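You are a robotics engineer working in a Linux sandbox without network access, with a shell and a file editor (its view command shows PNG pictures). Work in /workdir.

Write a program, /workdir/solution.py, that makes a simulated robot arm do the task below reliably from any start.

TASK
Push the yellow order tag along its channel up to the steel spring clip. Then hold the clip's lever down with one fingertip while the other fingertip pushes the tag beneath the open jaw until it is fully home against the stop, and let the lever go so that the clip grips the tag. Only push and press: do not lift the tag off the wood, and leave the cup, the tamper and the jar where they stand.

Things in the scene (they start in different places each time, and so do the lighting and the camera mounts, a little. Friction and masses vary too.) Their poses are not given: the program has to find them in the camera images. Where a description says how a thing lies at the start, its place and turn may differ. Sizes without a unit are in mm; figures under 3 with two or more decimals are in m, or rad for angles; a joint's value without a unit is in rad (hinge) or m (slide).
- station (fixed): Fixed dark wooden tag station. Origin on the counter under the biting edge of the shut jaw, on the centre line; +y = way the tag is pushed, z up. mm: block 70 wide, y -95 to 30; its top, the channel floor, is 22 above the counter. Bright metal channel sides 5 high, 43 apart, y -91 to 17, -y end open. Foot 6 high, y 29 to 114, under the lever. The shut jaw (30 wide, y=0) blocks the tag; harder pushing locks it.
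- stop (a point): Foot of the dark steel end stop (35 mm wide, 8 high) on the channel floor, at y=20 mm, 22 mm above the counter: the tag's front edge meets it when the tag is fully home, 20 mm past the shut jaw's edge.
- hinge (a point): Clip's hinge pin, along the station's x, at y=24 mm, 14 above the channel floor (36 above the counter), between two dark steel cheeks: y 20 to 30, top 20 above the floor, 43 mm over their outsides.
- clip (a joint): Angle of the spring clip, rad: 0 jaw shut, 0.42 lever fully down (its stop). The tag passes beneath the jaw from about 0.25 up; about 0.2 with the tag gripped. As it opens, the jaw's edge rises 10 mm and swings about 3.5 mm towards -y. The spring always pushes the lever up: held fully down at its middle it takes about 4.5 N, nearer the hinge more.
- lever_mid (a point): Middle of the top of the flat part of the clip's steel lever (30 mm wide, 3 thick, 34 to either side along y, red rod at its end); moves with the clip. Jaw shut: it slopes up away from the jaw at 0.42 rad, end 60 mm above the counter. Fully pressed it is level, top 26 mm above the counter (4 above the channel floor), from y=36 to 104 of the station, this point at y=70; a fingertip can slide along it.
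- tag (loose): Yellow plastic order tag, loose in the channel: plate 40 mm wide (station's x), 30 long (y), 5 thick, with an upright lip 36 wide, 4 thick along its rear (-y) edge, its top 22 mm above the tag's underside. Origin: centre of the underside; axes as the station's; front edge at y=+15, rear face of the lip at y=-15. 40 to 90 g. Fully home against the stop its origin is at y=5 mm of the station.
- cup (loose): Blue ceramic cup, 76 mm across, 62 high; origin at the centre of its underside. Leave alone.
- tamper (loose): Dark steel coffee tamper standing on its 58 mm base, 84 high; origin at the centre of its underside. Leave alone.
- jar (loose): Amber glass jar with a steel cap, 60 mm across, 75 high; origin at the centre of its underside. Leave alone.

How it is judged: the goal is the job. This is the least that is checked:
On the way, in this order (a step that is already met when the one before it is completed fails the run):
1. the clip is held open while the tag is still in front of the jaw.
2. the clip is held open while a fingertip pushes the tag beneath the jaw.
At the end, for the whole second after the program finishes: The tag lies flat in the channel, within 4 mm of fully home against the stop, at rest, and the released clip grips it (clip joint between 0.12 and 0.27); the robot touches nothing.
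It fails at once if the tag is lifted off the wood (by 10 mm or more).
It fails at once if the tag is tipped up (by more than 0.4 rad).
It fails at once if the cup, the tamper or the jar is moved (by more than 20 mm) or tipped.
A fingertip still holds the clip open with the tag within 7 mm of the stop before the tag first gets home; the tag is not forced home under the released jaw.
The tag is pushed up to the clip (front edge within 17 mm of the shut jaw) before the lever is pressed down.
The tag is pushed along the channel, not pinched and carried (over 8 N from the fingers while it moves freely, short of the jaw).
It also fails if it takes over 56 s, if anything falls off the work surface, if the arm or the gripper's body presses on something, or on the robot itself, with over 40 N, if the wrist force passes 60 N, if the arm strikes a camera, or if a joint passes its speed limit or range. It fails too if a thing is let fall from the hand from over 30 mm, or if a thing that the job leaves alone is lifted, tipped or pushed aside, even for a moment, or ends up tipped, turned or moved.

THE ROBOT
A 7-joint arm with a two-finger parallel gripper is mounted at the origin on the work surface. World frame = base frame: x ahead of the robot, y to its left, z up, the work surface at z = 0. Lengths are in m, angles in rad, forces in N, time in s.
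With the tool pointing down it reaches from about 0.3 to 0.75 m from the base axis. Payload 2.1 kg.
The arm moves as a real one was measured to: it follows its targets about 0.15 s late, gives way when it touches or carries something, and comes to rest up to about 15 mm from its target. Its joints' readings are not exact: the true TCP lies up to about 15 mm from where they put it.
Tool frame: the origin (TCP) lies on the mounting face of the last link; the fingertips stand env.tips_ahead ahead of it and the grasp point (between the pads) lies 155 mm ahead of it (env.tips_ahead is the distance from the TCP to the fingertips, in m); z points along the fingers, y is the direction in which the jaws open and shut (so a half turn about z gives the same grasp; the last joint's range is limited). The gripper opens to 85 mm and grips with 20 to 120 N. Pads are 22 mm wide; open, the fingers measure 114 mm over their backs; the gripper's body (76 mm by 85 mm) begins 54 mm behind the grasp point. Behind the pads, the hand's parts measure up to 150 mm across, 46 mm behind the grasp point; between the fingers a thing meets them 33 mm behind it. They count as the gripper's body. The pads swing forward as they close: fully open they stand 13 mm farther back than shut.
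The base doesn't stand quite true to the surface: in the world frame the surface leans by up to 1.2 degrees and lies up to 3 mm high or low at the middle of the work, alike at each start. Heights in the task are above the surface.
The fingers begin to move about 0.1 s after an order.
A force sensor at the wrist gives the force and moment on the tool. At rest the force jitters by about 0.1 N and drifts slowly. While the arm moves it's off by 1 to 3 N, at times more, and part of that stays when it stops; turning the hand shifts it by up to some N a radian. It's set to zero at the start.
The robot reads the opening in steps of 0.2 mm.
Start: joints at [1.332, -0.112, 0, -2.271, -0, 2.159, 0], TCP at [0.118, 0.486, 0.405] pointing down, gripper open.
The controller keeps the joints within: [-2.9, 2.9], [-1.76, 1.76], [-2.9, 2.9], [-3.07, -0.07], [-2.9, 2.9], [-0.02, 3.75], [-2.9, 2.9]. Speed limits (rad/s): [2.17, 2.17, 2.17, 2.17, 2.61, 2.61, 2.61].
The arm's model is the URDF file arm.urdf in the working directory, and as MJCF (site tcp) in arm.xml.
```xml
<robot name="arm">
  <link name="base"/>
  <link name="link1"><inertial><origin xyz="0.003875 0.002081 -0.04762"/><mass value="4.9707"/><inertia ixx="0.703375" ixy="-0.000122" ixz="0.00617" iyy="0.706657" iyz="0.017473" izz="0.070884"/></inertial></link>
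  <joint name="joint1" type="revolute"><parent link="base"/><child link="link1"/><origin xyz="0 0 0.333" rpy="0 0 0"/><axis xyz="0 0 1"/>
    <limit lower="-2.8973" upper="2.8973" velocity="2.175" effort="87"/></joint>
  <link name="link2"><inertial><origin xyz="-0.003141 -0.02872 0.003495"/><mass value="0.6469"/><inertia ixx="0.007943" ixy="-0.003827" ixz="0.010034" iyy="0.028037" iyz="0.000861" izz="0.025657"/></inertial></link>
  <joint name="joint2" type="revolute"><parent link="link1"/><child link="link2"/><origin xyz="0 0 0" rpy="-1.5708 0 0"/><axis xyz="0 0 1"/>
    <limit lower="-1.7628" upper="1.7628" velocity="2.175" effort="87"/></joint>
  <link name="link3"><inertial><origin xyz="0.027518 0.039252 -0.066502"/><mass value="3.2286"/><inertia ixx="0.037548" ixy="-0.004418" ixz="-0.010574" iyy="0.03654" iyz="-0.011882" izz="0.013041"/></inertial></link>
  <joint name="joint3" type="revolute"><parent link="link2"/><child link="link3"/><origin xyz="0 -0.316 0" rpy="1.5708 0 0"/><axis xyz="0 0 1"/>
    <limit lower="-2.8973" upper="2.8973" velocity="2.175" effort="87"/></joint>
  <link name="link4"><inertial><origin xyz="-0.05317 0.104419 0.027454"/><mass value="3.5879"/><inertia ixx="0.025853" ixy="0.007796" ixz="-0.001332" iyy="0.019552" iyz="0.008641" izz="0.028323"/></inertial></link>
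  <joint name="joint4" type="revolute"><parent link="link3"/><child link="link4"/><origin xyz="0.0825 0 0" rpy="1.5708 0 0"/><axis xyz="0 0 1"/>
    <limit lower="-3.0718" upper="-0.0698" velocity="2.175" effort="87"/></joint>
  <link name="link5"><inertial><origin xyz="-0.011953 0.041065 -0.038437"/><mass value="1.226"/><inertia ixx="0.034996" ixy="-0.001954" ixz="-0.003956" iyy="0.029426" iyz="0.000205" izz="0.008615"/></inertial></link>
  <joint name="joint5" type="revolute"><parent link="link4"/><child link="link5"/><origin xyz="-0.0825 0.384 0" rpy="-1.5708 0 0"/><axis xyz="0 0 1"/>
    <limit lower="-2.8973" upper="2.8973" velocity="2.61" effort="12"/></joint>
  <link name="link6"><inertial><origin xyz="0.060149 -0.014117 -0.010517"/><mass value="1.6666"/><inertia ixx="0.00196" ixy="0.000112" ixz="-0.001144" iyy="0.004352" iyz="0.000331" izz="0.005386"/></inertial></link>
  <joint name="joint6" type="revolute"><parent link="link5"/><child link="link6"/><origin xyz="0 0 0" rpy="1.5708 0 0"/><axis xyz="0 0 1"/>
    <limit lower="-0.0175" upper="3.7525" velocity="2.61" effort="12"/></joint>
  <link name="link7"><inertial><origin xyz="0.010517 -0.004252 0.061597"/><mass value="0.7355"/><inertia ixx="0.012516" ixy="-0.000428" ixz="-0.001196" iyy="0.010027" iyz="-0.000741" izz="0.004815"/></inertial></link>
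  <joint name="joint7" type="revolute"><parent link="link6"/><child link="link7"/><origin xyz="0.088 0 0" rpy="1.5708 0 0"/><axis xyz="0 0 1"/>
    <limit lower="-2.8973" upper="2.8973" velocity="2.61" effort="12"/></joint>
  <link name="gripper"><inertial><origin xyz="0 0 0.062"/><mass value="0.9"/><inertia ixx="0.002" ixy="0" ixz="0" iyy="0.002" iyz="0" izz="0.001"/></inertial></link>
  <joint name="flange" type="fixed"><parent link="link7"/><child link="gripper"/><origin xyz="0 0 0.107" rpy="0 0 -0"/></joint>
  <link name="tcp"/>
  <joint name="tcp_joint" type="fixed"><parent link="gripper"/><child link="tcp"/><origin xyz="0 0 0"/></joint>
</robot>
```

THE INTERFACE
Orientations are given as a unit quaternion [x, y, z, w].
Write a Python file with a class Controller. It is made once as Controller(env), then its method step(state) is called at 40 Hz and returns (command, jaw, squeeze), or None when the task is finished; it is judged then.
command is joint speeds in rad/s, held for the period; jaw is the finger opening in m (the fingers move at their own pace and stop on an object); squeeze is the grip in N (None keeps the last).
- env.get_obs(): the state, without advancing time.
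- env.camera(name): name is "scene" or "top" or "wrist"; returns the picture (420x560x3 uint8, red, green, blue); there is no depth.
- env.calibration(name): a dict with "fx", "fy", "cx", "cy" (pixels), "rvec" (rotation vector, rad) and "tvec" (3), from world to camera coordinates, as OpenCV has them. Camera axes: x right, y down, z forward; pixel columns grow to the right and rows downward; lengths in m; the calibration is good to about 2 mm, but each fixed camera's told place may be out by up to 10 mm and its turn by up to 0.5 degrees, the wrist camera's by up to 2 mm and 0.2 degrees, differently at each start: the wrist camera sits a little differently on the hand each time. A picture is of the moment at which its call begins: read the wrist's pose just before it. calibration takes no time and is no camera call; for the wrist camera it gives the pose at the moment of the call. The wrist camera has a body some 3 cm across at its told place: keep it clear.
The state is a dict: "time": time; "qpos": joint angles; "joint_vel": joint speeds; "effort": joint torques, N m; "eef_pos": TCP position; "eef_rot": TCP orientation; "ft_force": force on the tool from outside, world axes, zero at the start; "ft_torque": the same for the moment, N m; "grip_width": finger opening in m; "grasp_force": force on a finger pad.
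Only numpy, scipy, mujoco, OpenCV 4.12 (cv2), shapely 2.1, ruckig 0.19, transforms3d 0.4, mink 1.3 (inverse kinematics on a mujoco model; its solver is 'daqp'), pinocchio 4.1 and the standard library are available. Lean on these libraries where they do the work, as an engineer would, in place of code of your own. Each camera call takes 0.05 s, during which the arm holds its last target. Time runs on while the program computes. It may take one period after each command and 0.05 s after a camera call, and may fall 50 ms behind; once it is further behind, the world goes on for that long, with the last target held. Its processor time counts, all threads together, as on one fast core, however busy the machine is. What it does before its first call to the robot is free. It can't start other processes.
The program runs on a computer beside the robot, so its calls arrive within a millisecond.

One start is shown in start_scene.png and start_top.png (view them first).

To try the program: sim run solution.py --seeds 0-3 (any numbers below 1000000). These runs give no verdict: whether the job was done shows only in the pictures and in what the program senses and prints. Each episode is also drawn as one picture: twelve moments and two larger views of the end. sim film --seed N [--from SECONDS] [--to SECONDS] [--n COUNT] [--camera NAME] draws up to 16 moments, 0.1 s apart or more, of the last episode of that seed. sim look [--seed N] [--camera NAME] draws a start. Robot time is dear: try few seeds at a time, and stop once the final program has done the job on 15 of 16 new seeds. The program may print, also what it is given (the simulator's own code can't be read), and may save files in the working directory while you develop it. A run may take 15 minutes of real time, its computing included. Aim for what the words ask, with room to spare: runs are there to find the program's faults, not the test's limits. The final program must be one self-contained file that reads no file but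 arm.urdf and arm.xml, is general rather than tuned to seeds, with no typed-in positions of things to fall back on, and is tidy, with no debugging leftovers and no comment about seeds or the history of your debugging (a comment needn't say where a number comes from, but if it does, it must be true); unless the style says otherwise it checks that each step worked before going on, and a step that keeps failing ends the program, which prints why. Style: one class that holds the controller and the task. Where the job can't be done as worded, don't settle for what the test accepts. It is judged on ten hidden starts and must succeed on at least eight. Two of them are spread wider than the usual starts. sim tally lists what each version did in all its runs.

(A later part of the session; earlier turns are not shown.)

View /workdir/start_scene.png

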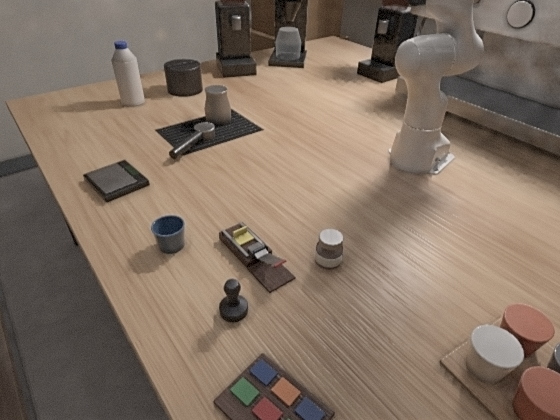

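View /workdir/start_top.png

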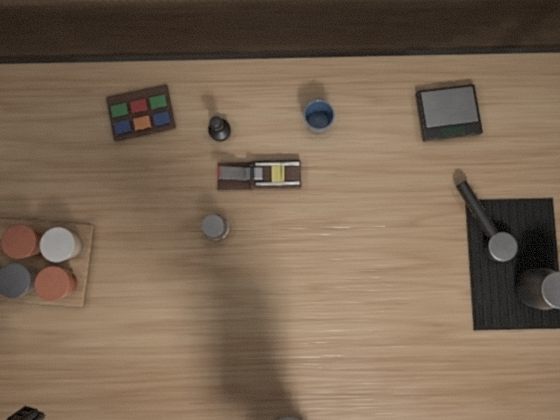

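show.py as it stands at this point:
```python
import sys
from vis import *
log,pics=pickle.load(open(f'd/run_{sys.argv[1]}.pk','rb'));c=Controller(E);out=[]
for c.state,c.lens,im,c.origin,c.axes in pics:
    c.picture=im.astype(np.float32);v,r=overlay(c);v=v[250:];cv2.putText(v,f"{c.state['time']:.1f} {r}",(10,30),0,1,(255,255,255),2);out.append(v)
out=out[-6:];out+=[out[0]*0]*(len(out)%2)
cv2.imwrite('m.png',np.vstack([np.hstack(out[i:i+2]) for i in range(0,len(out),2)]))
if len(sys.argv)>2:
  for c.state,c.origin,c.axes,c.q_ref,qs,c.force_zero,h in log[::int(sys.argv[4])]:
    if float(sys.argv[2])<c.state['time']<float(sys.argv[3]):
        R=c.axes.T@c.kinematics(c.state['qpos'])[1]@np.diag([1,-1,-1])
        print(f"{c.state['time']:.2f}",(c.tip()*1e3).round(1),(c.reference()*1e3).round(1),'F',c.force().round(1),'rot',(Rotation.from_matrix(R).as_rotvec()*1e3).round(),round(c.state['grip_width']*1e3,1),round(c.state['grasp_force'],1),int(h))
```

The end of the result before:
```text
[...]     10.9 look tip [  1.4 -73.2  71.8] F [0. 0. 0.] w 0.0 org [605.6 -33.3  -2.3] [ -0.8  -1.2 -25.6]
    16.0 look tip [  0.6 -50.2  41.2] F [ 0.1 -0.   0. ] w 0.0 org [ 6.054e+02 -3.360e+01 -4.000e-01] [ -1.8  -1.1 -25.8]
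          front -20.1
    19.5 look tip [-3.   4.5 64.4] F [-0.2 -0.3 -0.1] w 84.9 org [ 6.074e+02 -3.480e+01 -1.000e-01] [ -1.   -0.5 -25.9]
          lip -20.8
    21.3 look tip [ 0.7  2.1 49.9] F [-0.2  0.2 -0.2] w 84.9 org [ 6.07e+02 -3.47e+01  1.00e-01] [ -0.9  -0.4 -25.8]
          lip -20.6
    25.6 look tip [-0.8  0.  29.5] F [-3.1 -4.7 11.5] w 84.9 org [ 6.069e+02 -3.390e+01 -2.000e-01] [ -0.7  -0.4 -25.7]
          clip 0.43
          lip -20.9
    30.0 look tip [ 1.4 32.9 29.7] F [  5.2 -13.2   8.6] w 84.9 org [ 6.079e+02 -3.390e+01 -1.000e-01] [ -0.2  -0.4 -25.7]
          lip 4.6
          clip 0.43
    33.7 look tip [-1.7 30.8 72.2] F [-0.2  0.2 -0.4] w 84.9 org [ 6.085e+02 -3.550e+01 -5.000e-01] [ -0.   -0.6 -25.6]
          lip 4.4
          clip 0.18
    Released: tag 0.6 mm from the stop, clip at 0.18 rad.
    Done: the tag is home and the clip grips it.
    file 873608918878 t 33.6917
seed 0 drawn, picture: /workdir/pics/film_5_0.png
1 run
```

```bash
cd /workdir; python show.py 873608918878 10 34 5
```

View /workdir/m.png

View /workdir/pics/film_5_0.png

```text
10.04 [ -1.  -72.2  70. ] [ -0.  -71.7  69. ] F [ 6.1 -4.6  0.1] rot [-29.  -2.   1.] 0.0 0.0 0
10.17 [ -1.  -72.2  69.9] [ -0.  -71.7  69. ] F [ 5.9 -4.4  0.1] rot [-29.  -1.   1.] 0.0 0.0 0
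10.29 [ -1.1 -72.2  69.7] [ -0.  -71.7  69. ] F [ 6.3 -4.7  0. ] rot [-29.  -1.   1.] 0.0 0.0 0
10.42 [ -1.2 -72.2  69.4] [ -0.  -71.7  69. ] F [ 6.1 -4.5  0.2] rot [-29.  -1.   1.] 0.0 0.0 0
10.54 [ -1.1 -72.2  69.3] [ -0.  -71.7  69. ] F [ 6.3 -4.4  0. ] rot [-29.  -1.   1.] 0.0 0.0 0
10.67 [ -1.1 -72.1  69.3] [ -0.  -71.7  69. ] F [ 6.2 -4.4  0.1] rot [-29.  -1.   1.] 0.0 0.0 0
10.79 [ -1.1 -72.2  69.2] [ -0.  -71.7  69. ] F [ 6.1 -4.7  0. ] rot [-29.  -1.   1.] 0.0 0.0 0
10.97 [  1.4 -73.2  71.8] [  2.6 -72.8  71.3] F [-0.1  0.1 -0. ] rot [-36.  18.  -6.] 0.0 0.0 0
11.09 [  1.4 -73.2  71.6] [  2.5 -72.7  69.6] F [0.1 0.1 0.1] rot [-36.  18.  -6.] 0.0 0.0 0
11.22 [  1.6 -73.1  70.9] [  2.3 -72.6  66.7] F [-0.5  0.2 -0.4] rot [-36.  17.  -5.] 0.0 0.0 0
11.34 [  1.7 -72.9  68.4] [  2.  -72.5  63.1] F [-0.2  0.1 -0. ] rot [-36.  16.  -4.] 0.0 0.0 0
11.47 [  2.  -72.6  64.2] [  1.6 -72.3  58.9] F [ 0.  -0.1 -0.8] rot [-35.  15.  -3.] 0.0 0.0 0
11.59 [  2.3 -72.2  59.5] [  1.2 -72.1  54.7] F [-0.4  0.2  0.1] rot [-34.  13.  -2.] 0.0 0.0 0
11.72 [  2.7 -71.8  55.2] [  0.8 -72.   50.8] F [ 0.2 -0.4  0.2] rot [-34.  10.  -0.] 0.0 0.0 0
11.84 [  2.5 -71.6  51.1] [  0.4 -71.8  47.5] F [ 0.  -0.3  0.1] rot [-33.   8.   1.] 0.0 0.0 0
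11.97 [  1.6 -71.6  47.5] [  0.1 -71.7  45.1] F [ 0.2  0.1 -0.3] rot [-32.   5.   2.] 0.0 0.0 0
12.09 [  0.9 -71.6  45. ] [  0.  -71.7  44. ] F [ 0.2  0.4 -0.1] rot [-30.   2.   3.] 0.0 0.0 0
12.22 [  0.7 -71.5  43.7] [ -0.  -71.7  44. ] F [-0.1  0.1  0. ] rot [-30.   0.   4.] 0.0 0.0 0
12.34 [  0.8 -71.5  43.6] [ -0.  -71.7  44. ] F [0.1 0.2 0. ] rot [-30.  -0.   4.] 0.0 0.0 0
12.47 [  0.8 -71.4  43.6] [ -0.  -71.7  44. ] F [-0.2  0.3  0.1] rot [-29.  -0.   4.] 0.0 0.0 0
12.59 [  0.8 -71.5  43.6] [ -0.  -71.7  44. ] F [-0.2  0.2  0. ] rot [-29.  -0.   4.] 0.0 0.0 0
12.72 [  0.8 -71.5  43.6] [ -0.  -71.7  44. ] F [-0.1  0.2 -0.1] rot [-30.  -0.   4.] 0.0 0.0 0
12.84 [  0.7 -71.5  43.5] [ -0.  -71.7  44. ] F [-0.1  0.2  0.2] rot [-30.  -0.   4.] 0.0 0.0 0
12.97 [  0.6 -71.5  43.5] [ -0.  -71.7  44. ] F [0.  0.1 0.3] rot [-30.   0.   4.] 0.0 0.0 0
13.09 [  0.6 -71.5  43.5] [ -0.  -71.7  44. ] F [-0.1  0.3  0.1] rot [-30.   0.   3.] 0.0 0.0 0
13.22 [  0.5 -71.5  43.4] [ -0.  -71.7  44. ] F [-0.   0.1  0.2] rot [-30.   0.   3.] 0.0 0.0 0
13.34 [  0.5 -71.5  43.4] [  0.  -71.6  44. ] F [-0.   0.2  0.1] rot [-30.   0.   2.] 0.0 0.0 0
13.47 [  0.5 -71.5  43.4] [  0.  -70.8  44. ] F [-0.1  0.2  0.1] rot [-30.   0.   1.] 0.0 0.0 0
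13.59 [  0.4 -71.2  43.4] [  0.  -69.1  44. ] F [ 0.   0.  -0.2] rot [-29.   0.   1.] 0.0 0.0 0
13.72 [ -0.1 -69.6  43.4] [  0.1 -66.9  44. ] F [-0.3  0.1 -0.1] rot [-29.   0.   1.] 0.0 0.0 0
13.84 [ -0.8 -67.1  43.5] [  0.1 -64.3  44. ] F [-0.2 -0.3  0.1] rot [-29.  -0.   1.] 0.0 0.0 0
13.97 [ -1.2 -64.6  43.8] [  0.1 -61.5  44. ] F [-0.6 -0.2  0.5] rot [-29.  -1.   1.] 0.0 0.0 0
14.09 [ -0.8 -62.1  44.6] [  0.1 -58.6  44. ] F [-0.5 -0.2  0.4] rot [-28.  -3.   1.] 0.0 0.1 0
14.22 [ -0.6 -59.3  45.3] [  0.1 -55.8  44. ] F [ 0.2 -0.1 -0.2] rot [-28.  -5.   1.] 0.0 0.1 0
14.34 [ -0.6 -56.3  45.5] [  0.1 -53.4  44. ] F [-0.2 -0.1  0.2] rot [-27.  -6.   1.] 0.0 0.1 0
14.47 [ -0.3 -53.5  45.2] [  0.  -51.5  44. ] F [ 0.1 -0.1  0.5] rot [-27.  -7.   1.] 0.0 0.1 0
14.59 [  0.3 -51.4  44.6] [  0.  -50.3  44. ] F [-0.1  0.1  0.1] rot [-27.  -8.   0.] 0.0 0.1 0
14.72 [  0.8 -50.   44.1] [ -0. -50.  44.] F [ 0.  -0.3  0.2] rot [-27.  -8.   0.] 0.0 0.1 0
14.84 [  1.1 -49.3  43.9] [ -0. -50.  44.] F [-0.3 -0.1  0.1] rot [-26.  -8.   0.] 0.0 0.1 0
14.97 [  1.1 -49.3  43.8] [ -0. -50.  44.] F [-0.2 -0.2  0.1] rot [-26.  -8.   0.] 0.0 0.1 0
15.09 [  1.1 -49.3  43.8] [ -0. -50.  44.] F [-0.2 -0.   0.1] rot [-26.  -8.   0.] 0.0 0.1 0
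15.22 [  1.1 -49.3  43.8] [ -0. -50.  44.] F [-0.2 -0.1  0. ] rot [-26.  -8.   0.] 0.0 0.1 0
15.34 [  1.2 -49.3  43.8] [ -0. -50.  44.] F [-0.3 -0.2  0. ] rot [-26.  -8.   0.] 0.0 0.1 0
15.47 [  1.1 -49.3  43.8] [ -0. -50.  44.] F [-0.  -0.1 -0. ] rot [-27.  -8.   0.] 0.0 0.0 0
15.59 [  1.1 -49.3  43.9] [ -0. -50.  44.] F [-0.  -0.1  0.2] rot [-27.  -7.   0.] 0.0 0.0 0
15.72 [  1.  -49.5  43.9] [ -0. -50.  44.] F [0.2 0.2 0.2] rot [-28.  -6.   0.] 0.0 0.0 0
15.84 [  0.8 -49.6  43.9] [ -0. -50.  44.] F [-0.   0.3 -0.1] rot [-28.  -4.   0.] 0.0 0.0 0
15.97 [  0.6 -49.7  43.9] [ -0. -50.  44.] F [-0.   0.2 -0.1] rot [-29.  -3.  -0.] 0.0 0.0 0
16.14 [  0.5 -50.2  41.2] [  0.1 -50.7  41.2] F [0.1 0.2 0. ] rot [-11.  -3.   2.] 0.0 0.0 0
16.27 [  0.4 -50.3  41.2] [  0.2 -51.8  41.2] F [ 0.1 -0.1  0. ] rot [-11.  -3.   3.] 0.0 0.0 0
16.39 [  0.3 -50.7  41.2] [  0.4 -53.3  41.2] F [-0.2 -0.3  0.2] rot [-14.  -2.   2.] 0.0 0.0 0
16.52 [  0.2 -51.8  41.3] [  0.5 -54.4  41.2] F [-0.4  0.7  0.3] rot [-20.  -1.   2.] 0.0 0.0 0
16.64 [  0.6 -53.9  41.3] [  0.6 -54.7  41.2] F [-0.1  0.3  0.2] rot [-27.  -1.   0.] 0.0 0.0 0
16.77 [  0.9 -55.2  41.2] [  0.6 -54.7  41.8] F [-0.2 -0.1 -0. ] rot [-30.  -1.  -1.] 0.0 0.0 0
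16.89 [  1.  -55.3  41.2] [  0.7 -54.6  44.1] F [ 0.1  0.1 -0.1] rot [-30.  -1.  -1.] 0.0 0.0 0
17.02 [  1.5 -55.1  41.8] [  0.7 -54.6  47.7] F [-0.1  0.1 -0.1] rot [-30.  -1.  -1.] 0.0 0.0 0
17.14 [  2.5 -54.9  43.4] [  0.8 -54.6  52.2] F [0.  0.6 0. ] rot [-31.  -1.  -1.] 0.0 0.0 0
17.27 [  2.9 -54.8  47.7] [  0.8 -54.6  57.1] F [-0.  -0.1 -0. ] rot [-31.  -1.  -1.] 0.0 0.0 0
17.39 [  3.  -54.6  54.5] [  0.8 -54.6  61.9] F [ 0.1  0.  -0.3] rot [-32.  -1.  -1.] 0.0 0.0 0
17.52 [  2.9 -54.2  61.2] [  0.7 -54.6  66.2] F [-0.2  0.9 -0.7] rot [-34.  -1.   0.] 0.0 0.0 0
17.64 [  2.7 -54.3  65.8] [  0.6 -54.7  69.6] F [ 0.1  0.9 -0.3] rot [-35.  -1.   0.] 0.0 0.0 0
17.77 [  2.3 -54.7  68.7] [  0.6 -54.7  71.6] F [-0.3 -0.  -0.3] rot [-35.  -0.  -0.] 0.0 0.0 0
17.89 [  1.9 -55.   70.8] [  0.6 -54.7  72. ] F [-0.2  0.8 -0. ] rot [-36.  -0.  -0.] 0.0 0.0 0
18.02 [  1.4 -55.3  72.2] [  0.6 -53.7  71.9] F [-0.4  0.  -0.1] rot [-36.  -1.  -0.] 0.0 0.0 0
18.14 [  1.2 -55.2  72.4] [  0.8 -50.   71.5] F [-0.2 -0.3  0.2] rot [-36.  -1.  -0.] 13.3 0.0 0
18.27 [  0.6 -53.3  72.5] [  1.  -44.1  70.8] F [ 0.1 -0.5 -0.3] rot [-35.  -1.   3.] 32.0 0.0 0
18.39 [ -1.1 -48.1  72.7] [  1.1 -36.8  69.9] F [-0.   0.1  0.7] rot [-35.  -2.   7.] 50.7 0.0 0
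18.52 [ -2.3 -40.2  72.9] [  1.2 -28.5  68.9] F [-0.7 -0.3 -0.1] rot [-34.  -4.   7.] 68.9 0.0 0
18.64 [ -1.7 -31.3  72. ] [  1.  -20.1  67.9] F [-0.9  0.5  0.2] rot [-32.  -5.   6.] 84.4 0.0 0
18.77 [ -0.8 -22.8  69.6] [  0.8 -12.1  66.9] F [-0.1 -0.4  0.5] rot [-31.  -4.   5.] 84.9 0.0 0
18.89 [ -0.2 -14.3  67.3] [ 0.5 -5.1 66. ] F [ 0.2  0.5 -0.1] rot [-31.  -3.   4.] 84.9 0.0 0
19.02 [-0.  -6.4 66.1] [ 0.2  0.  65.4] F [ 0.2 -0.2 -0.6] rot [-31.  -2.   3.] 84.9 0.0 0
19.14 [-0.1 -0.4 65.7] [ 0.   2.7 65. ] F [-0.2 -0.1  0.1] rot [-31.  -1.   2.] 84.9 0.0 0
19.27 [-0.1  2.8 65.3] [-0.  3. 65.] F [-0.5  0.2 -0.1] rot [-31.  -1.   1.] 84.9 0.0 0
19.39 [ 0.1  3.4 64.9] [-0.  3. 65.] F [-0.   0.  -0.2] rot [-31.  -0.   1.] 84.9 0.0 0
19.57 [-3.   4.5 64.4] [-3.   4.1 64.5] F [ 0.1 -0.1  0.1] rot [-45. -10.   2.] 84.9 0.0 0
19.69 [-3.   4.6 64.5] [-2.7  3.9 63.3] F [-0.   0.2 -0. ] rot [-44. -10.   2.] 84.9 0.0 0
19.82 [-3.1  4.6 64.2] [-2.4  3.7 61.5] F [-0.1 -0.1  0.3] rot [-44. -10.   1.] 84.9 0.0 0
19.94 [-3.3  3.7 62.8] [-1.9  3.4 59.1] F [-0.2 -0.1 -0. ] rot [-44.  -7.  -2.] 84.9 0.0 0
20.07 [-3.2  1.9 60.3] [-1.3  3.1 56.6] F [ 0.2  0.  -0.6] rot [-44.  -3.  -7.] 84.9 0.0 0
20.19 [-2.9  1.4 57.5] [-0.8  2.8 54.1] F [ 0.  -0.1  0.4] rot [-43.   1. -10.] 84.9 0.0 0
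20.32 [-2.7  1.8 54.9] [-0.4  2.5 52. ] F [ 0.2  0.3 -0.1] rot [-41.   5.  -9.] 84.9 0.0 0
20.44 [-2.4  1.6 52.7] [-0.1  2.3 50.6] F [-0.1  0.5  0.2] rot [-40.   9.  -7.] 84.9 0.0 0
20.57 [-2.   0.9 51. ] [-0.   2.2 50. ] F [ 0.1  0.  -0.2] rot [-38.  11.  -6.] 84.9 0.0 0
20.69 [-1.8  0.7 50.1] [-0.   2.2 50. ] F [ 0.3  0.2 -0.2] rot [-38.  13.  -5.] 84.9 0.0 0
20.82 [-1.3  1.  50.2] [-0.   2.2 50. ] F [-0.1  0.1 -0.1] rot [-36.  11.  -4.] 84.9 0.0 0
20.94 [-0.6  1.4 50.4] [-0.   2.2 50. ] F [-0.1 -0.3 -0.1] rot [-35.   8.  -3.] 84.9 0.0 0
21.07 [-0.2  1.6 50.4] [-0.   2.2 50. ] F [ 0.  0. -0.] rot [-34.   7.  -2.] 84.9 0.0 0
21.19 [ 0.2  1.8 50.3] [-0.   2.2 50. ] F [0.1 0.1 0.1] rot [-33.   6.  -2.] 84.9 0.0 0
21.37 [ 0.9  2.2 49.8] [ 0.4  2.4 49.7] F [-0.3 -0.  -0. ] rot [-35.   2.  -2.] 84.9 0.0 0
21.49 [ 1.   2.3 49.8] [ 0.3  2.4 48.7] F [-0.3 -0.1 -0. ] rot [-35.   1.  -2.] 84.9 0.0 0
21.62 [ 1.   2.4 49.5] [ 0.1  2.4 47.3] F [-0.3  0.1 -0. ] rot [-34.   1.  -2.] 84.9 0.0 0
21.74 [ 0.9  2.6 48.1] [ 0.   2.4 46.2] F [-0.1  0.  -0.1] rot [-33.   2.  -1.] 84.9 0.0 0
21.87 [ 0.7  2.8 46.2] [-0.   2.4 46. ] F [0.1 0.1 0.4] rot [-32.   2.  -1.] 84.9 0.0 0
21.99 [ 0.7  3.  45.2] [-0.   2.4 46. ] F [-0.1 -0.1 -0. ] rot [-31.   2.  -0.] 84.9 0.0 0
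22.12 [ 0.9  3.1 45.2] [-0.   2.4 46. ] F [ 0.  -0.1  0. ] rot [-31.   1.  -0.] 84.9 0.0 0
22.24 [ 1.   3.1 45.2] [-0.   2.4 46. ] F [-0.2 -0.  -0.1] rot [-31.   1.  -0.] 84.9 0.0 0
22.37 [ 1.   3.  45.2] [-0.   2.4 46. ] F [-0.3  0.2  0.1] rot [-31.   1.   0.] 84.9 0.0 0
22.49 [ 1.1  3.  45.3] [-0.   2.4 46. ] F [-0.2 -0.  -0. ] rot [-31.   1.  -0.] 84.9 0.0 0
22.62 [ 1.1  3.  45.3] [-0.   2.4 46. ] F [-0.1 -0.  -0. ] rot [-31.   1.  -0.] 84.9 0.0 0
22.74 [ 1.1  3.  45.3] [-0.   2.4 46. ] F [-0.1 -0.1  0.1] rot [-30.   1.  -0.] 84.9 0.0 0
22.87 [ 1.1  2.9 45.3] [-0.   2.4 46. ] F [0.  0.3 0. ] rot [-30.   1.  -0.] 84.9 0.0 0
22.99 [ 1.2  2.9 45.3] [-0.   2.4 46. ] F [-0.2  0.1 -0.1] rot [-30.   1.  -0.] 84.9 0.0 0
23.12 [ 1.1  2.9 45.1] [-0.   2.4 46. ] F [0.  0.2 0.3] rot [-30.   1.  -0.] 84.9 0.0 1
23.24 [-0.1  2.4 43.7] [-0.   2.4 46. ] F [-0.4 -0.2  0.1] rot [-30.   1.  -0.] 84.9 0.0 1
23.37 [-1.   2.  42.2] [-0.   2.4 46. ] F [-0.1  0.2  0.2] rot [-30.   1.  -0.] 84.9 0.0 1
23.49 [-1.  2. 41.] [-0.   2.4 46. ] F [-0.2  0.5  0.1] rot [-29.   0.   0.] 84.9 0.0 1
23.62 [-0.9  2.1 40.4] [-0.   2.4 46. ] F [-1.1 -0.2  2.4] rot [-29.  -0.   1.] 84.9 1.2 1
23.74 [-0.9  2.1 40.1] [-0.   2.4 46. ] F [-1.  -0.2  2.8] rot [-29.  -0.   1.] 84.9 1.3 1
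23.87 [-1.   2.1 39. ] [-0.   2.4 46. ] F [-1.1 -0.4  3.3] rot [-29.  -0.   1.] 84.9 1.6 1
23.99 [-1.   2.1 37.5] [-0.   2.4 46. ] F [-1.2 -0.7  3.8] rot [-29.  -0.   1.] 84.9 2.0 1
24.12 [-1.   2.  36.2] [-0.   2.4 46. ] F [-1.3 -0.5  4.3] rot [-28.  -0.   1.] 84.9 2.3 1
24.24 [-1.   1.9 35.1] [-0.   2.4 46. ] F [-0.8 -0.8  5. ] rot [-28.  -0.   0.] 84.9 2.5 1
24.37 [-1.   1.7 34. ] [-0.   2.4 46. ] F [-1.7 -1.3  5.7] rot [-28.  -0.   0.] 84.9 2.9 1
24.49 [-1.1  1.5 32.8] [-0.   2.4 46. ] F [-1.6 -1.9  6.2] rot [-28.   0.  -0.] 84.9 3.2 1
24.62 [-1.1  1.3 31.8] [-0.   2.4 46. ] F [-1.7 -1.9  7.1] rot [-28.   0.  -0.] 84.9 3.6 1
24.74 [-1.2  1.1 31. ] [-0.   2.4 46. ] F [-2.1 -3.   7.7] rot [-28.   1.  -1.] 84.9 3.9 1
24.87 [-1.2  0.9 30.4] [-0.   2.4 46. ] F [-2.1 -3.1  8.1] rot [-28.   1.  -1.] 84.9 4.2 1
24.99 [-1.2  0.8 29.8] [-0.   2.4 46. ] F [-2.3 -3.9  8.9] rot [-28.   1.  -1.] 84.9 4.5 1
25.12 [-1.3  0.6 29.4] [-0.   2.4 46. ] F [-2.3 -4.2  9.4] rot [-28.   1.  -1.] 84.9 4.8 1
25.24 [-1.3  0.6 29.2] [-0.   2.4 46. ] F [-2.6 -4.5 10.9] rot [-28.   1.  -1.] 84.9 5.4 1
25.37 [-1.3  0.6 29.2] [-0.   2.4 46. ] F [-2.8 -4.5 10.5] rot [-28.   1.  -1.] 84.9 5.3 1
25.49 [-1.3  0.6 29.2] [-0.   2.4 46. ] F [-2.8 -4.4 11. ] rot [-28.   1.  -1.] 84.9 5.6 1
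25.62 [-0.8  0.  29.5] [ 0.4  1.9 46.3] F [-3.1 -4.7 11.5] rot [-32.   2.  -3.] 84.9 5.8 1
25.79 [-0.8  0.1 29.5] [ 0.4  2.1 46.3] F [-3.6 -5.  11.9] rot [-32.   2.  -3.] 84.9 6.0 1
25.92 [-0.8  0.1 29.5] [ 0.5  2.6 46.3] F [-4.1 -5.3 12.3] rot [-32.   2.  -3.] 84.9 6.2 1
26.04 [-0.8  0.2 29.5] [ 0.5  3.4 46.3] F [-4.2 -6.9 12.9] rot [-32.   2.  -3.] 84.9 6.4 1
26.17 [-0.8  0.3 29.5] [ 0.5  4.4 46.3] F [-4.4 -8.6 13.1] rot [-32.   2.  -3.] 84.9 6.5 1
26.29 [-0.7  0.5 29.5] [ 0.5  5.7 46.3] F [ -4.7 -10.3  13.2] rot [-32.   1.  -3.] 84.9 6.7 1
26.42 [-0.7  0.7 29.5] [ 0.5  7.1 46.3] F [ -5.  -12.5  13.7] rot [-32.   1.  -2.] 84.9 6.9 1
26.54 [-0.7  0.8 29.6] [ 0.5  8.8 46.3] F [ -5.6 -14.4  14.1] rot [-32.   1.  -2.] 84.9 7.1 1
26.67 [ 0.6  4.6 29.8] [ 0.5 10.5 46.3] F [-2.5 -9.6 10.8] rot [-31.  -2.   3.] 84.9 5.2 1
26.79 [ 1.7  8.4 29.5] [ 0.5 12.4 46.3] F [ -5.8 -14.9  15.3] rot [-32.  -3.   8.] 84.9 7.5 1
26.92 [ 1.7  8.4 29.6] [ 0.5 14.3 46.3] F [ -5.  -14.5  13.4] rot [-33.  -3.   8.] 84.9 6.7 1
27.04 [ 2.3 13.3 29.7] [ 0.5 16.3 46.3] F [-0.8 -8.1  8.2] rot [-31.  -6.   6.] 84.9 3.6 1
27.17 [ 2.8 17.1 29.5] [ 0.5 18.3 46.3] F [ -4.  -12.2  13.4] rot [-31.  -8.   4.] 84.9 6.8 1
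27.29 [ 2.8 17.1 29.6] [ 0.5 20.3 46.3] F [ -2.8 -11.7  10.1] rot [-32.  -7.   4.] 84.9 5.4 1
27.42 [ 2.9 20.7 29.6] [ 0.4 22.3 46.3] F [-0.9 -9.   8.9] rot [-31.  -9.   3.] 84.9 4.5 1
27.54 [ 3.2 23.5 29.5] [ 0.4 24.3 46.3] F [-1.5 -9.8  9.7] rot [-30. -11.   2.] 84.9 4.9 1
27.67 [ 3.2 24.5 29.6] [ 0.3 26.1 46.3] F [-0.8 -8.5  7.9] rot [-30. -11.   2.] 84.9 4.0 1
27.79 [ 3.3 26.7 29.6] [ 0.3 27.8 46.3] F [-0.3 -8.7  8.6] rot [-30. -12.   2.] 84.9 4.4 1
27.92 [ 3.2 28.4 29.6] [ 0.2 29.4 46.3] F [ 0.5 -8.7  8. ] rot [-30. -11.   1.] 84.9 4.1 1
28.04 [ 3.1 29.9 29.6] [ 0.2 30.9 46.3] F [ 0.6 -8.6  8.4] rot [-31. -10.   1.] 84.9 4.2 1
28.17 [ 3.  31.2 29.6] [ 0.1 32.1 46.3] F [ 0.9 -7.6  7.7] rot [-31. -10.   1.] 84.9 3.9 1
28.29 [ 2.8 32.4 29.7] [ 0.1 33.1 46.3] F [ 1.2 -9.1  8.1] rot [-32.  -9.   1.] 84.9 4.7 1
28.42 [ 2.8 32.5 29.7] [ 0.  33.9 46.3] F [ 1.4 -9.   7.9] rot [-32.  -8.   1.] 84.9 4.6 1
28.54 [ 2.8 32.5 29.8] [ 0.  34.3 46.3] F [ 2.3 -9.7  7.5] rot [-33.  -7.   1.] 84.9 4.6 1
28.67 [ 2.7 32.7 29.9] [-0.  34.5 46.3] F [  2.8 -10.1   7.4] rot [-33.  -6.   1.] 84.9 5.3 1
28.79 [ 2.7 32.7 29.9] [-0.  34.5 46.3] F [  3.1 -10.4   7.6] rot [-33.  -6.   1.] 84.9 5.4 1
28.92 [ 2.7 32.8 29.9] [-0.  34.5 46.3] F [  3.4 -10.8   7.5] rot [-33.  -5.   1.] 84.9 5.6 1
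29.04 [ 2.6 32.8 29.9] [-0.  34.5 46.3] F [  3.7 -11.    7.6] rot [-33.  -5.   1.] 84.9 5.7 1
29.17 [ 2.6 32.9 30. ] [-0.  34.5 46.3] F [  4.2 -11.4   7.5] rot [-33.  -5.   0.] 84.9 5.8 1
29.29 [ 2.5 32.9 30. ] [-0.  34.5 46.3] F [  4.4 -11.8   7.9] rot [-33.  -4.  -0.] 84.9 6.1 1
29.42 [ 2.5 32.9 30. ] [-0.  34.5 46.3] F [  4.6 -12.    8.1] rot [-33.  -4.  -1.] 84.9 6.1 1
29.54 [ 2.4 33.  30.1] [-0.  34.5 46.3] F [  4.5 -12.1   8. ] rot [-33.  -4.  -1.] 84.9 6.3 1
29.67 [ 2.4 33.  30.1] [-0.  34.5 46.3] F [  4.9 -12.6   8. ] rot [-33.  -4.  -2.] 84.9 6.5 1
29.79 [ 2.4 33.1 30.1] [-0.  34.5 46.3] F [  4.9 -12.7   8.1] rot [-33.  -3.  -2.] 84.9 6.7 1
29.92 [ 2.3 33.1 30.1] [-0.  34.5 46.3] F [  5.2 -12.9   8.2] rot [-33.  -3.  -2.] 84.9 6.7 1
30.09 [ 1.4 33.  29.7] [-0.8 34.4 45.8] F [  5.5 -13.4   8.4] rot [-42.  -2.  -3.] 84.9 7.0 1
30.22 [ 1.4 33.  29.7] [-0.4 33.3 45.8] F [  5.4 -13.7   8.7] rot [-42.  -2.  -4.] 84.9 7.1 1
30.34 [ 1.4 32.9 29.7] [ 0.2 31.7 45.8] F [  4.9 -13.1   8.7] rot [-41.  -2.  -5.] 84.9 7.2 1
30.47 [ 1.4 32.9 29.8] [ 0.8 29.9 45.8] F [  4.4 -11.9   7.9] rot [-39.  -0.  -4.] 84.9 6.7 1
30.59 [ 1.3 32.7 29.8] [ 1.3 28.7 45.8] F [  5.  -10.1   7.2] rot [-34.   2.  -5.] 84.9 6.3 1
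30.72 [ 1.3 32.6 29.8] [ 1.4 28.4 45.8] F [ 4.5 -8.5  7. ] rot [-31.   4.  -5.] 84.9 6.0 1
30.84 [ 1.3 32.6 29.8] [ 1.4 28.4 45.8] F [ 5.2 -7.5  7. ] rot [-29.   5.  -5.] 84.9 5.7 1
30.97 [ 1.2 32.5 29.8] [ 1.4 28.4 45.8] F [ 5.4 -6.8  6.6] rot [-29.   5.  -4.] 84.9 5.2 1
31.09 [ 1.1 32.4 29.7] [ 1.4 28.4 45.8] F [ 5.6 -6.1  6.3] rot [-29.   6.  -3.] 84.9 4.8 1
31.22 [ 0.8 32.2 29.5] [ 1.4 28.4 45.8] F [ 5.5 -5.2  6.7] rot [-29.   6.  -3.] 84.9 4.5 1
31.34 [ 0.4 32.1 29.4] [ 1.4 28.4 45.8] F [ 5.  -4.3  6.7] rot [-29.   7.  -3.] 84.9 3.8 1
31.47 [ 0.1 32.1 29.3] [ 1.4 28.4 45.8] F [ 4.5 -3.2  6.4] rot [-29.   7.  -3.] 84.9 3.2 1
31.59 [-0.5 32.  28.6] [ 1.4 28.4 45.8] F [ 4.6 -3.   6.5] rot [-28.   8.  -4.] 84.9 3.6 1
31.72 [-0.5 32.1 28.6] [ 1.4 28.4 45.8] F [ 4.  -2.6  6.2] rot [-27.   6.  -4.] 84.9 3.1 1
31.84 [-0.5 32.  28.5] [ 1.4 28.4 45.8] F [ 3.4 -2.2  6.7] rot [-27.   5.  -4.] 84.9 3.4 1
31.97 [-0.4 32.  28.5] [-0.4 32.  29.3] F [ 3.5 -2.4  6.8] rot [-26.   5.  -4.] 84.9 3.4 0
32.09 [-0.5 32.1 28.5] [-0.2 31.8 31.6] F [ 4.2 -2.2  5.2] rot [-26.   4.  -4.] 84.9 3.0 0
32.22 [-0.5 32.1 28.7] [ 0.  31.6 35.1] F [ 3.8 -2.2  3.6] rot [-26.   4.  -4.] 84.9 2.2 0
32.34 [-0.6 32.4 29.8] [ 0.3 31.2 39.4] F [ 3.  -2.2  2.2] rot [-25.   3.  -3.] 84.9 2.2 0
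32.47 [-0.4 32.9 33.5] [ 0.6 30.9 44.4] F [ 0.8 -2.1  2.7] rot [-23.  -0.  -2.] 84.9 2.0 0
32.59 [-0.3 33.1 38.3] [ 0.9 30.4 49.7] F [ 0.9 -2.3 -0.2] rot [-21.  -5.   0.] 84.9 1.2 0
32.72 [-1.6 32.4 42.2] [ 1.1 30.  55. ] F [ 0.1 -1.  -0.8] rot [-22.  -2.   2.] 84.9 0.3 0
32.84 [-1.8 32.7 48.3] [ 1.2 29.5 60.1] F [ 0.3 -0.5 -0.5] rot [-23.  -1.   3.] 84.9 0.0 0
32.97 [-1.2 33.4 57.1] [ 1.3 29.1 64.6] F [ 0.2 -0.1 -0.2] rot [-22.  -3.   3.] 84.9 0.0 0
33.09 [-0.9 32.1 63.9] [ 1.4 28.8 68.3] F [-0.3  0.6  0.3] rot [-22.  -2.   2.] 84.9 0.0 0
33.22 [-0.6 30.3 67.2] [ 1.4 28.6 70.8] F [0.4 0.5 0.2] rot [-24.   0.   0.] 84.9 0.0 0
33.34 [-0.6 29.7 68.8] [ 1.4 28.4 72. ] F [ 0.3 -0.   0. ] rot [-24.   1.  -0.] 84.9 0.0 0
33.47 [-0.7 29.8 70.4] [ 1.4 28.4 72. ] F [-0.2  0.1  0.2] rot [-24.   1.   0.] 84.9 0.0 0
33.59 [-0.7 29.7 71.7] [ 1.4 28.4 72. ] F [0.  0.1 0.1] rot [-24.   1.  -0.] 84.9 0.0 0
```

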